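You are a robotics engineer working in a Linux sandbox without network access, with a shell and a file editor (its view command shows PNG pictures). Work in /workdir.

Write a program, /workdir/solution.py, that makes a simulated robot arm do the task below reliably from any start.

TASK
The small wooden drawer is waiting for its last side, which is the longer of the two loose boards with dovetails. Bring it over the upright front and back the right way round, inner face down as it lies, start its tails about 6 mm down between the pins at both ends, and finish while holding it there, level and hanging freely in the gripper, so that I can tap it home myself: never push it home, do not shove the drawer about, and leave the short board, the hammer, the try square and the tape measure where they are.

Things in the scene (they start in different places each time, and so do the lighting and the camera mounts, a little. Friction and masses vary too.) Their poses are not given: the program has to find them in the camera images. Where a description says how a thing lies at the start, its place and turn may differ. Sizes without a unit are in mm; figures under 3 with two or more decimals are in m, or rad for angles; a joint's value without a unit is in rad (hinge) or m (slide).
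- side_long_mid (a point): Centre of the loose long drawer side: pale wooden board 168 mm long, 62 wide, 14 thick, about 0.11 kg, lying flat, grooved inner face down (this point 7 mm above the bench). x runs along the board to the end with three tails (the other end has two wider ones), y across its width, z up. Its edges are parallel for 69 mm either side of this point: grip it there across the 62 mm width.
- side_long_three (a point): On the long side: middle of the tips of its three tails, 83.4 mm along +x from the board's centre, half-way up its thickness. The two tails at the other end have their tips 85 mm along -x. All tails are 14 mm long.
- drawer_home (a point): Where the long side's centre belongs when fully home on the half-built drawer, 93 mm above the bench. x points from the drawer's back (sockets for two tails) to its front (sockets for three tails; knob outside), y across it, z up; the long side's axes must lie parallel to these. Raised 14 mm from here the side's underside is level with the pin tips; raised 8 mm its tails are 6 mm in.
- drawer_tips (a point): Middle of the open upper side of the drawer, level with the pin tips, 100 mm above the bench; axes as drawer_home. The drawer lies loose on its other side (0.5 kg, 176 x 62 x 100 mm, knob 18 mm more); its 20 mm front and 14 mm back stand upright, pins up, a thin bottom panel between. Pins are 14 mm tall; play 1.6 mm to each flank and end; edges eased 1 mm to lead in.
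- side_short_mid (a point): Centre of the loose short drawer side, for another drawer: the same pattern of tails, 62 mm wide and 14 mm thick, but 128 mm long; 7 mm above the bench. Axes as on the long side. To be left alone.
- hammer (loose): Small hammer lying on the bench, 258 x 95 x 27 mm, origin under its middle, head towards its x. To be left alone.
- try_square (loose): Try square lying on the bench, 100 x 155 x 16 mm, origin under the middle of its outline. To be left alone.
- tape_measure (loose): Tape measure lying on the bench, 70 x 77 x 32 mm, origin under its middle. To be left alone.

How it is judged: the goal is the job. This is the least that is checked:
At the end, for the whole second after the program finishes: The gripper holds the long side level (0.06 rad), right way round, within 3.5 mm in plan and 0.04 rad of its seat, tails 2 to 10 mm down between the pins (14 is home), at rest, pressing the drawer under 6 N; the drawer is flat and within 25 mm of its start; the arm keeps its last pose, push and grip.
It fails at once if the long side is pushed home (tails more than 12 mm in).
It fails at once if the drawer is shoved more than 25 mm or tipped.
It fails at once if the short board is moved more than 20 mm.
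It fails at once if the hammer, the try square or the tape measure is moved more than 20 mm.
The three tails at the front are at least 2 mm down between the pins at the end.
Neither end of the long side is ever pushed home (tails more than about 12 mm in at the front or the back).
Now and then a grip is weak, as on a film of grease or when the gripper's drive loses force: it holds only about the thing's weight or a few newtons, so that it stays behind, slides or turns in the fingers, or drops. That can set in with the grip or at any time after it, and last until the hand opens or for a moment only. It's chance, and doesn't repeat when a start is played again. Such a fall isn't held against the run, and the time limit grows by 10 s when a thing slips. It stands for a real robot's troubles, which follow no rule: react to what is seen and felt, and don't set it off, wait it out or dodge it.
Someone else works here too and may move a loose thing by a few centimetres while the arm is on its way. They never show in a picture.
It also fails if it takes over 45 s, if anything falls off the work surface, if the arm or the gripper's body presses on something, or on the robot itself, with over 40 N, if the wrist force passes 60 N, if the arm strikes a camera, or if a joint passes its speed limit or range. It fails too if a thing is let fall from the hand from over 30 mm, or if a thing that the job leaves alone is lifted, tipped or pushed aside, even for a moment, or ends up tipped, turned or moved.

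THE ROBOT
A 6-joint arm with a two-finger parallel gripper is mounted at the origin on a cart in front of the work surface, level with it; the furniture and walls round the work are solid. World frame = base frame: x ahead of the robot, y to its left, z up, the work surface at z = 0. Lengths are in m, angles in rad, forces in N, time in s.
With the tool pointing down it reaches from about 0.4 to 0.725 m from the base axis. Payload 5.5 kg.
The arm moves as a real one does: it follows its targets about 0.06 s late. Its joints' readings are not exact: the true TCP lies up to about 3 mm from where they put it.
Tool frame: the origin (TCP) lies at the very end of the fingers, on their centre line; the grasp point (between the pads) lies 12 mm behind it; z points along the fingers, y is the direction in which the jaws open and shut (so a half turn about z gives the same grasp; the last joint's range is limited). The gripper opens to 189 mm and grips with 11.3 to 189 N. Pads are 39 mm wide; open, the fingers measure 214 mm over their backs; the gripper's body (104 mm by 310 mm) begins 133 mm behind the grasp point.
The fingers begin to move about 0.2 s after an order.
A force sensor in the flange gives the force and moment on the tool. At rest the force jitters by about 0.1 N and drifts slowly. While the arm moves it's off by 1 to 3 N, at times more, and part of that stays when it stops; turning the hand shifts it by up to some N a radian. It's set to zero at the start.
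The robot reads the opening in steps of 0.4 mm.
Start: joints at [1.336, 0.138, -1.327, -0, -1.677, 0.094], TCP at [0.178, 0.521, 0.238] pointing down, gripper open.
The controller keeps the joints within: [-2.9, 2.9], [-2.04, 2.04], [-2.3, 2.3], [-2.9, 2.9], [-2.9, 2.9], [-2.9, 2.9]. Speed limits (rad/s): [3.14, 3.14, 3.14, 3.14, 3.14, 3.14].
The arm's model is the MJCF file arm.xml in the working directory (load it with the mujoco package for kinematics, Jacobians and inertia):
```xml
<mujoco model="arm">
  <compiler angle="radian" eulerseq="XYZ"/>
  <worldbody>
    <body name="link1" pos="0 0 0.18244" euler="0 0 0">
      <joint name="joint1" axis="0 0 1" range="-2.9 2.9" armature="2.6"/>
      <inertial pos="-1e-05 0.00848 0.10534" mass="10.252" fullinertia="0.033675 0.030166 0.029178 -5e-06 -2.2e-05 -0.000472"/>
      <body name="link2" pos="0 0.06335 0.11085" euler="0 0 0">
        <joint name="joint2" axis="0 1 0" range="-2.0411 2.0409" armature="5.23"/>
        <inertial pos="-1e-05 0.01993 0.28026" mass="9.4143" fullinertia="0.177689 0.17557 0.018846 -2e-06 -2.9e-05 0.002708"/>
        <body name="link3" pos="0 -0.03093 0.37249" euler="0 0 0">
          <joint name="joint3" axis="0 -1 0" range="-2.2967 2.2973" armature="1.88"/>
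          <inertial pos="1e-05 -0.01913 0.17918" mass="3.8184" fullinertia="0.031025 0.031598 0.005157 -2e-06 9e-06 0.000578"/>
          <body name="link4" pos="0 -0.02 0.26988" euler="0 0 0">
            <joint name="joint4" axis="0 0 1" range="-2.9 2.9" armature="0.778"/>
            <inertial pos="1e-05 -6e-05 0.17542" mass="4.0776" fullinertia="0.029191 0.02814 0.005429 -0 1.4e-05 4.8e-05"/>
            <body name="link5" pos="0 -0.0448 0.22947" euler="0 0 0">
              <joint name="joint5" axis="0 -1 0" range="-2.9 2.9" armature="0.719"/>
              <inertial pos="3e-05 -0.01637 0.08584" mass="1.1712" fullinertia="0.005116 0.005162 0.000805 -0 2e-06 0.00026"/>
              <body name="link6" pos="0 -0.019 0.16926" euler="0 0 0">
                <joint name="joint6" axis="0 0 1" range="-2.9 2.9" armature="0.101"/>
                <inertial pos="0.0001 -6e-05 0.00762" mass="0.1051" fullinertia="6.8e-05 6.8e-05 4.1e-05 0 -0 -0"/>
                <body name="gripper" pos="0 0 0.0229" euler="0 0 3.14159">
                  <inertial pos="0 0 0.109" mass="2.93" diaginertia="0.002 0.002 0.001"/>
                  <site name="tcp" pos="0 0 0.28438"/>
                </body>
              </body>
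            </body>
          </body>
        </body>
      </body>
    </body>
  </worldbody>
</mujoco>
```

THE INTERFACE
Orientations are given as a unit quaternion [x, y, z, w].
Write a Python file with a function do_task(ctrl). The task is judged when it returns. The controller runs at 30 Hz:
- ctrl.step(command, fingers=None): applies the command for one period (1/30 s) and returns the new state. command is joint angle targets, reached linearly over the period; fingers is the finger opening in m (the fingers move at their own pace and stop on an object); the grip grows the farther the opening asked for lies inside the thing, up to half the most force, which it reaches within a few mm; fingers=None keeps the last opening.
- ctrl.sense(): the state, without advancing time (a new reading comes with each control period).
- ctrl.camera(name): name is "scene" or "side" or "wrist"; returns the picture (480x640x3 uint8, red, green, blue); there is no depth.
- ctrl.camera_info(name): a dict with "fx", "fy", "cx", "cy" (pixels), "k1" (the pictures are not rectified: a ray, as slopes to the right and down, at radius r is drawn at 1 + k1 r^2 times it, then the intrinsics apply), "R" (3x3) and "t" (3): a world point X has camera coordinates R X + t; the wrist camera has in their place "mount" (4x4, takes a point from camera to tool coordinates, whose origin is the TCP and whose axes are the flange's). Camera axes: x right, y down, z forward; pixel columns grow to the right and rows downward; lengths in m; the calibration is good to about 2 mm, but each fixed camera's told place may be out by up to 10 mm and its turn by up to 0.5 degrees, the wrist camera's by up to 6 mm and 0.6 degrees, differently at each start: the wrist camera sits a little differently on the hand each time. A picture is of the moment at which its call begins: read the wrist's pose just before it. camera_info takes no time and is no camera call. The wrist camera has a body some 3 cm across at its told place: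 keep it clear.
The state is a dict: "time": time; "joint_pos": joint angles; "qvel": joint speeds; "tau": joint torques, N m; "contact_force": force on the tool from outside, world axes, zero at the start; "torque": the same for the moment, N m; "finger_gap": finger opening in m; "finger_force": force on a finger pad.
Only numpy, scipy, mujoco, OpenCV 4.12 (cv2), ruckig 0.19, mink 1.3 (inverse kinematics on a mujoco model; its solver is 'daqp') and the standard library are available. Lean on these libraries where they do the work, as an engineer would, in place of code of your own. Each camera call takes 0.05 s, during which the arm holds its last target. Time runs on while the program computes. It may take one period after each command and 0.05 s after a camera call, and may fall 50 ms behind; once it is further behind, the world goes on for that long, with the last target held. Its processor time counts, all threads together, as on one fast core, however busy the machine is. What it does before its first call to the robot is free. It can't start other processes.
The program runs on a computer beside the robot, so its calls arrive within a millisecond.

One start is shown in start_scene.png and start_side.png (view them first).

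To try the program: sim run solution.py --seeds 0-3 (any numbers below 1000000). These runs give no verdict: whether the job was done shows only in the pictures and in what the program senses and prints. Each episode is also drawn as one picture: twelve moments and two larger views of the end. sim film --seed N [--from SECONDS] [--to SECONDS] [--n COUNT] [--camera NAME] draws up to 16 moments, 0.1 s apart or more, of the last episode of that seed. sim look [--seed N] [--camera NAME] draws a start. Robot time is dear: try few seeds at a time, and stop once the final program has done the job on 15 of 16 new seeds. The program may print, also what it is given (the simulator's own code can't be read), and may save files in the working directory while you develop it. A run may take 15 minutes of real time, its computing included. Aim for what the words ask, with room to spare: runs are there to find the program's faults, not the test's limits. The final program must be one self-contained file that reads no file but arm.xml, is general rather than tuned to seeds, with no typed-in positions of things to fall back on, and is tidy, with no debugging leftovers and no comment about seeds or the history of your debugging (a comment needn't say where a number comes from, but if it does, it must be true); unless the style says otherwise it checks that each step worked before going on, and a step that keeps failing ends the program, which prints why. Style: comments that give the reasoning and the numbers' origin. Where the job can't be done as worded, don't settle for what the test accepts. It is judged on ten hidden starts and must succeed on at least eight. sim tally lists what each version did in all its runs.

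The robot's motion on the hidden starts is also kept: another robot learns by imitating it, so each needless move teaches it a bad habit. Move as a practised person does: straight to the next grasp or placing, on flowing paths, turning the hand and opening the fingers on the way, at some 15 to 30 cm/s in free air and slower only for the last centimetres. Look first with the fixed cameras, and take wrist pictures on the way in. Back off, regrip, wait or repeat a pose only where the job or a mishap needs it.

View /workdir/start_scene.png

View /workdir/start_side.png

```bash
cd /workdir; ls -la; cat arm.xml; sim --help; nproc; python -V
```

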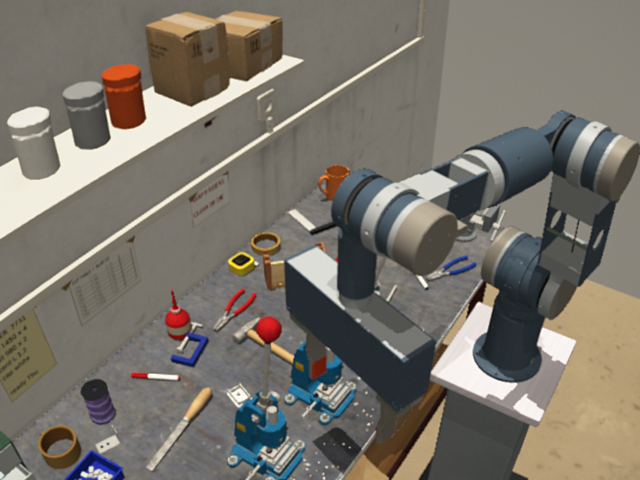

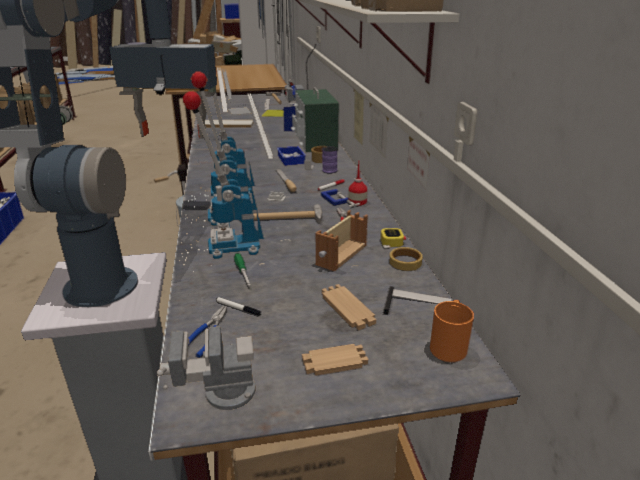

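```text
total 868
drwxr-xr-x  3 agent agent   4096 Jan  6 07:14 .
drwxr-xr-x 23 root  root    4096 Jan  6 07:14 ..
-rw-r--r--  1 agent agent   2090 Jan  1  1970 arm.xml
drwxr-xr-x  2 agent agent   4096 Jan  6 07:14 pics
-rw-r--r--  1 agent agent 435945 Jan  1  1970 start_scene.png
-rw-r--r--  1 agent agent 433038 Jan  1  1970 start_side.png
<mujoco model="arm">
  <compiler angle="radian" eulerseq="XYZ"/>
  <worldbody>
    <body name="link1" pos="0 0 0.18244" euler="0 0 0">
      <joint name="joint1" axis="0 0 1" range="-2.9 2.9" armature="2.6"/>
      <inertial pos="-1e-05 0.00848 0.10534" mass="10.252" fullinertia="0.033675 0.030166 0.029178 -5e-06 -2.2e-05 -0.000472"/>
      <body name="link2" pos="0 0.06335 0.11085" euler="0 0 0">
        <joint name="joint2" axis="0 1 0" range="-2.0411 2.0409" armature="5.23"/>
        <inertial pos="-1e-05 0.01993 0.28026" mass="9.4143" fullinertia="0.177689 0.17557 0.018846 -2e-06 -2.9e-05 0.002708"/>
        <body name="link3" pos="0 -0.03093 0.37249" euler="0 0 0">
          <joint name="joint3" axis="0 -1 0" range="-2.2967 2.2973" armature="1.88"/>
          <inertial pos="1e-05 -0.01913 0.17918" mass="3.8184" fullinertia="0.031025 0.031598 0.005157 -2e-06 9e-06 0.000578"/>
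          <body name="link4" pos="0 -0.02 0.26988" euler="0 0 0">
            <joint name="joint4" axis="0 0 1" range="-2.9 2.9" armature="0.778"/>
            <inertial pos="1e-05 -6e-05 0.17542" mass="4.0776" fullinertia="0.029191 0.02814 0.005429 -0 1.4e-05 4.8e-05"/>
            <body name="link5" pos="0 -0.0448 0.22947" euler="0 0 0">
              <joint name="joint5" axis="0 -1 0" range="-2.9 2.9" armature="0.719"/>
              <inertial pos="3e-05 -0.01637 0.08584" mass="1.1712" fullinertia="0.005116 0.005162 0.000805 -0 2e-06 0.00026"/>
              <body name="link6" pos="0 -0.019 0.16926" euler="0 0 0">
                <joint name="joint6" axis="0 0 1" range="-2.9 2.9" armature="0.101"/>
                <inertial pos="0.0001 -6e-05 0.00762" mass="0.1051" fullinertia="6.8e-05 6.8e-05 4.1e-05 0 -0 -0"/>
                <body name="gripper" pos="0 0 0.0229" euler="0 0 3.14159">
                  <inertial pos="0 0 0.109" mass="2.93" diaginertia="0.002 0.002 0.001"/>
                  <site name="tcp" pos="0 0 0.28438"/>
                </body>
              </body>
            </body>
          </body>
        </body>
      </body>
    </body>
  </worldbody>
</mujoco>usage: sim [-h] {run,look,film,tally} ...

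positional arguments:
  {run,look,film,tally}

options:
  -h, --help            show this help message and exit
4
Python 3.13.15
```

```bash
cd /workdir; sim run --help; sim look --help; sim film --help; sim tally; ls pics; for s in 0 1 2 3 4 5; do sim look --seed $s --camera side; done; sim look --seed 0 --camera wrist; ls pics
```

```text
usage: sim run [-h] [--seeds SEEDS] [--film] program

positional arguments:
  program

options:
  -h, --help     show this help message and exit
  --seeds SEEDS
  --film
usage: sim look [-h] [--seed SEED] [--camera CAMERA]

options:
  -h, --help       show this help message and exit
  --seed SEED
  --camera CAMERA
usage: sim film [-h] [--seed SEED] [--from START] [--to STOP] [--n N]
                [--camera CAMERA]

options:
  -h, --help       show this help message and exit
  --seed SEED
  --from START
  --to STOP
  --n N
  --camera CAMERA
no runs yet
picture: /workdir/pics/look_1.png
picture: /workdir/pics/look_2.png
picture: /workdir/pics/look_3.png
picture: /workdir/pics/look_4.png
picture: /workdir/pics/look_5.png
picture: /workdir/pics/look_6.png
picture: /workdir/pics/look_7.png
look_1.png
look_2.png
look_3.png
look_4.png
look_5.png
look_6.png
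look_7.png
```

```bash
cd /workdir; for s in 0 1 2 3; do sim look --seed $s --camera scene; done; python -c "
import cv2,numpy as np
I=[cv2.imread(f'pics/look_{i}.png') for i in range(1,12)]
print([i.shape for i in I])
cv2.imwrite('m.png',np.vstack([np.hstack(I[0:3]),np.hstack(I[3:6])]))
cv2.imwrite('m2.png',np.vstack([np.hstack(I[6:9]),np.hstack(I[9:11]+[I[0]])]))
"
```

View /workdir/m.png

View /workdir/m2.png

```text
picture: /workdir/pics/look_8.png
picture: /workdir/pics/look_9.png
picture: /workdir/pics/look_10.png
picture: /workdir/pics/look_11.png
[(480, 640, 3), (480, 640, 3), (480, 640, 3), (480, 640, 3), (480, 640, 3), (480, 640, 3), (480, 640, 3), (480, 640, 3), (480, 640, 3), (480, 640, 3), (480, 640, 3)]
```

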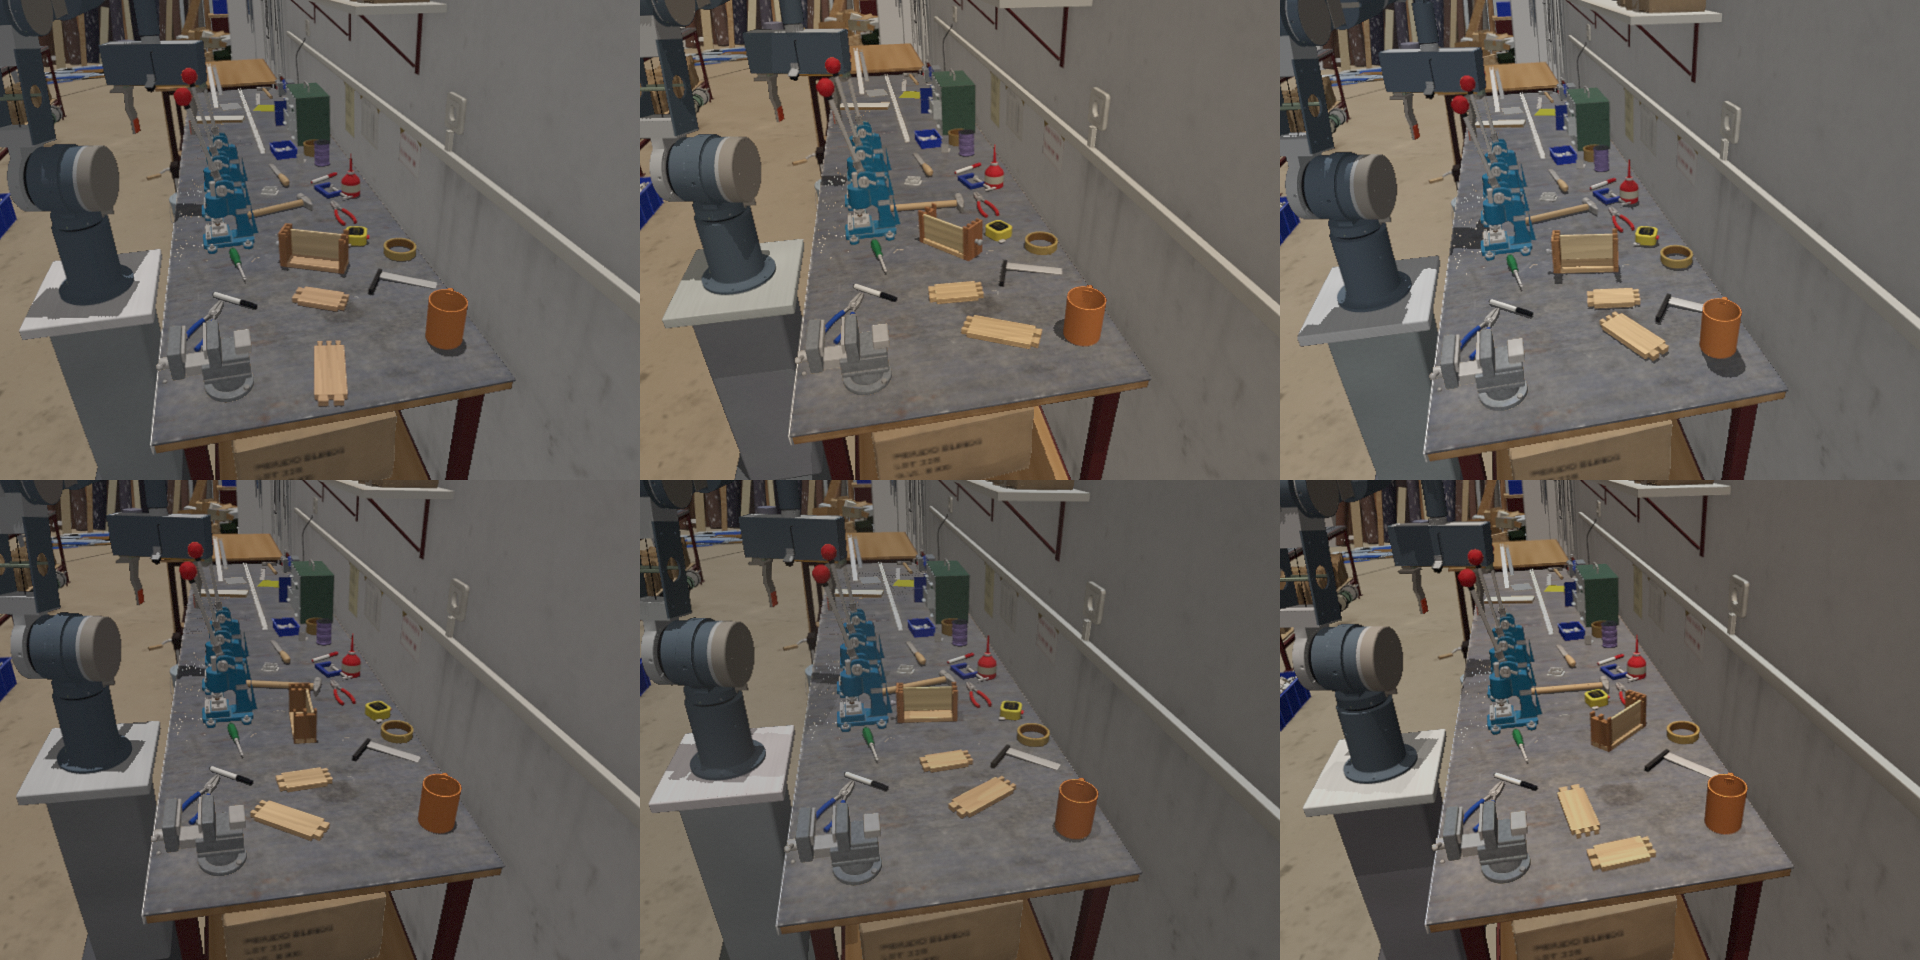

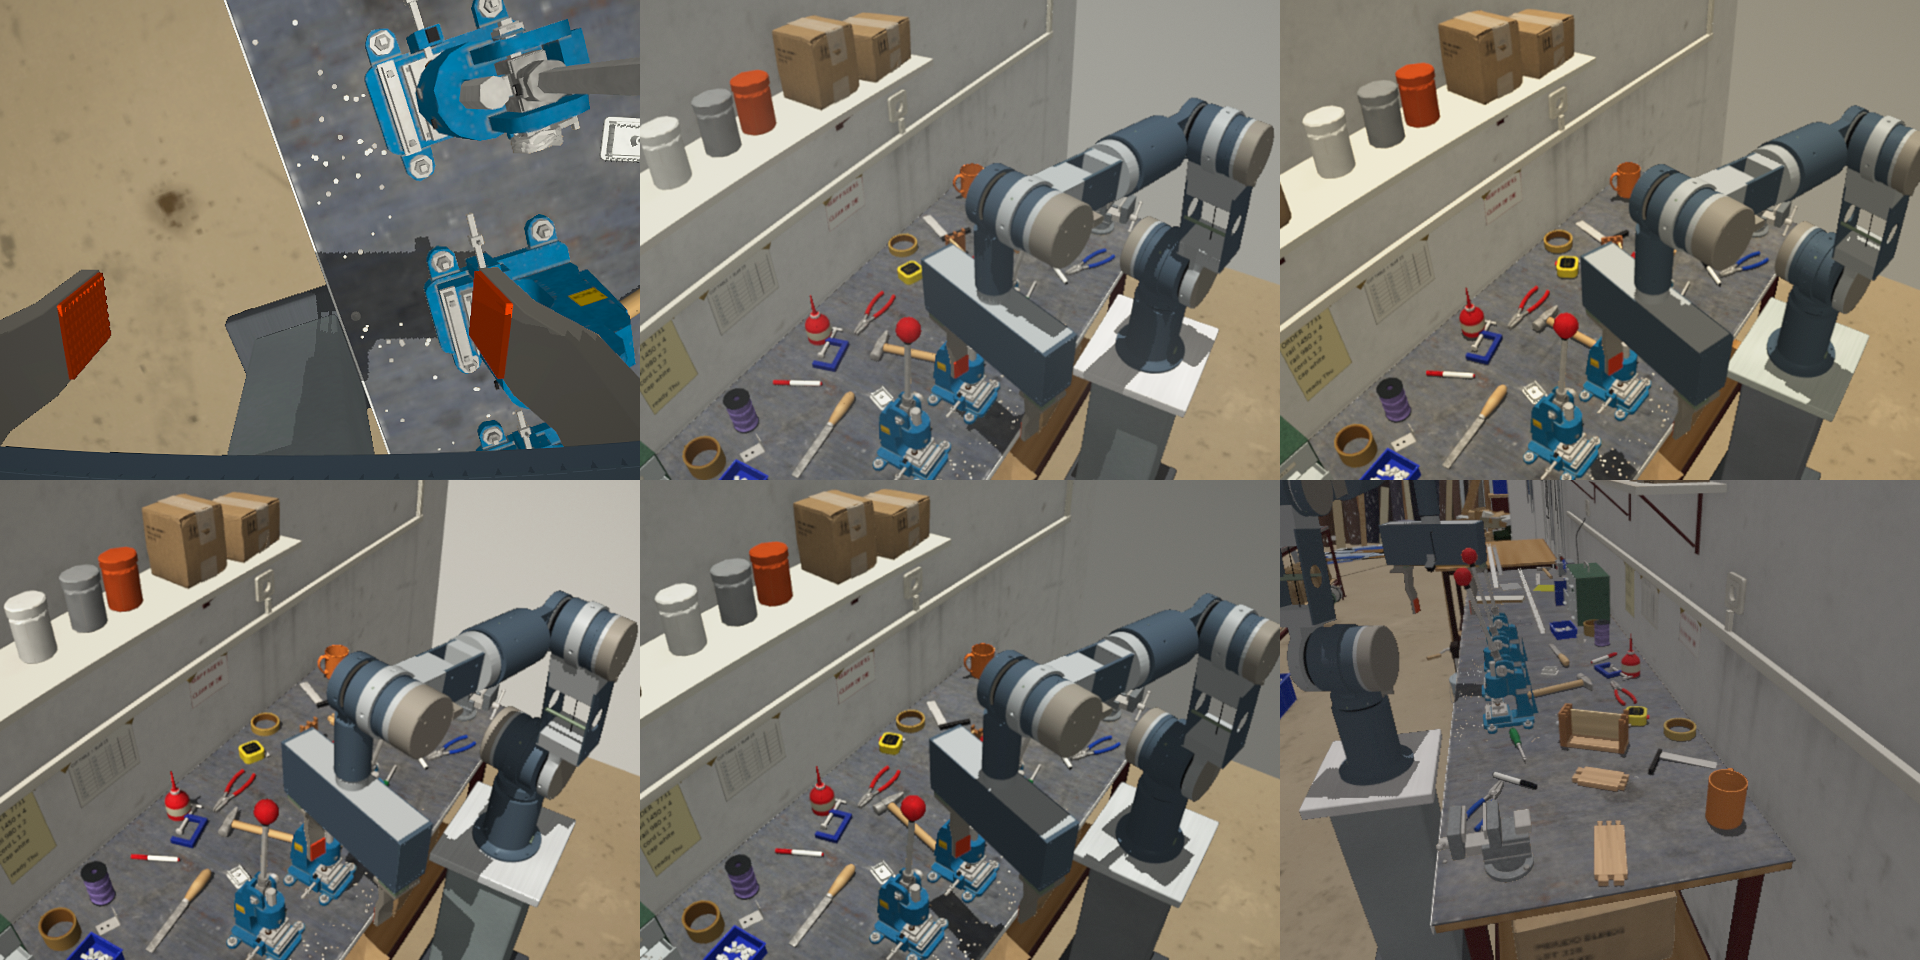

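```bash
cd /workdir; mkdir -p dev data; cat > dev/probe0.py <<'E'
import pickle, numpy as np, os, time
def do_task(ctrl):
    d={'state':ctrl.sense()}
    for c in ('scene','side','wrist'):
        d[c]=(ctrl.camera(c),ctrl.camera_info(c)); print(c,d[c][1])
    print(d['state'])
    pickle.dump(d,open(f'data/start_{time.time():.3f}.pkl','wb'))
E
sim run dev/probe0.py --seeds 0-1; ls data
```

```text
seed 0: ran (1.45 s)
  peaks (forces smoothed over 0.04 s; joint_speed as a share of its limit): {'wrist_N': 0.06, 'joint_speed': 0.0}
  printed:
    scene {'fx': 649.1328688694236, 'fy': 649.1328688694236, 'cx': 330.21331978504253, 'cy': 242.12405678673764, 'k1': -0.21612245184005938, 'R': array([[-0.86027531, -0.50943075, -0.02016698],
           [-0.29946962,  0.53693586, -0.78868107],
           [ 0.41260676, -0.67244345, -0.6144717 ]]), 't': array([0.45843395, 0.26602194, 1.66727561])}
    side {'fx': 507.70880525605577, 'fy': 507.70880525605577, 'cx': 325.9694390391242, 'cy': 238.7175752052369, 'k1': -0.051406988581563166, 'R': array([[ 0.97741303, -0.21000218, -0.02372431],
           [-0.12041043, -0.46110872, -0.87913598],
           [ 0.17368099,  0.86213562, -0.47598013]]), 't': array([-0.58855549,  0.11981411,  1.29897393])}
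    wrist {'fx': 508.1043564840584, 'fy': 508.1043564840584, 'cx': 318.559792885181, 'cy': 240.8662107630154, 'k1': -0.11786267322866757, 'mount': array([[ 5.14320126e-04, -9.65550246e-01, -2.60216175e-01,
             9.58487312e-02],
           [ 9.99999858e-01,  5.33537160e-04, -3.21610495e-06,
             1.77349826e-02],
           [ 1.41940310e-04, -2.60216137e-01,  9.65550383e-01,
            -2.43698481e-01],
           [ 0.00000000e+00,  0.00000000e+00,  0.00000000e+00,
             1.00000000e+00]])}
    {'time': 0.0, 'joint_pos': array([ 1.33559512e+00,  1.37988357e-01, -1.32779901e+00,  1.13535564e-04,
           -1.67669971e+00,  9.35873513e-02]), 'qvel': array([ 5.57877525e-04, -1.44931367e-04, -9.54299221e-04, -8.85568212e-04,
           -6.24241541e-04,  2.24911455e-05]), 'tau': array([ 3.29391502e-03, -5.40355767e+01,  4.97475389e+01, -2.62123162e+00,
           -8.05952187e-03,  2.20214013e-03]), 'contact_force': array([0., 0., 0.]), 'torque': array([-5.72333421e-05, -8.05291408e-04,  4.87129148e-04]), 'finger_force': 0.0, 'finger_gap': 0.18839699999999998}
seed 1: ran (1.45 s)
  peaks (forces smoothed over 0.04 s; joint_speed as a share of its limit): {'wrist_N': 0.06, 'joint_speed': 0.0}
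  printed:
    scene {'fx': 649.1328688694236, 'fy': 649.1328688694236, 'cx': 330.21331978504253, 'cy': 242.12405678673764, 'k1': -0.21612245184005938, 'R': array([[-0.84029165, -0.54210362, -0.00579794],
           [-0.32856715,  0.51774636, -0.78992552],
           [ 0.43122335, -0.66186281, -0.61317538]]), 't': array([0.51006996, 0.27944141, 1.66133286])}
    side {'fx': 507.70880525605577, 'fy': 507.70880525605577, 'cx': 325.9694390391242, 'cy': 238.7175752052369, 'k1': -0.051406988581563166, 'R': array([[ 0.98075808, -0.19491909, -0.01096054],
           [-0.10804909, -0.49518797, -0.86204076],
           [ 0.16260067,  0.84663772, -0.50672043]]), 't': array([-0.59711082,  0.08728108,  1.31165755])}
    wrist {'fx': 508.1043564840584, 'fy': 508.1043564840584, 'cx': 318.559792885181, 'cy': 240.8662107630154, 'k1': -0.11786267322866757, 'mount': array([[ 5.14320126e-04, -9.65550246e-01, -2.60216175e-01,
             9.58490655e-02],
           [ 9.99999858e-01,  5.33537160e-04, -3.21610495e-06,
             1.77309023e-02],
           [ 1.41940310e-04, -2.60216137e-01,  9.65550383e-01,
            -2.43691675e-01],
           [ 0.00000000e+00,  0.00000000e+00,  0.00000000e+00,
             1.00000000e+00]])}
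    {'time': 0.0, 'joint_pos': array([ 1.33560104e+00,  1.37993784e-01, -1.32780727e+00,  1.07641806e-04,
           -1.67669804e+00,  9.36030128e-02]), 'qvel': array([-0.00014859,  0.00035308, -0.00080362, -0.0005029 ,  0.00134164,
            0.00091389]), 'tau': array([ 4.49088872e-03, -5.40428148e+01,  4.97502708e+01, -2.62041190e+00,
           -1.96001032e-03,  5.13439831e-03]), 'contact_force': array([0., 0., 0.]), 'torque': array([0.00933379, 0.00622216, 0.00351707]), 'finger_force': 0.0, 'finger_gap': 0.18839699999999998}
2 run
start_1799219758.076.pkl
start_1799219758.181.pkl
```

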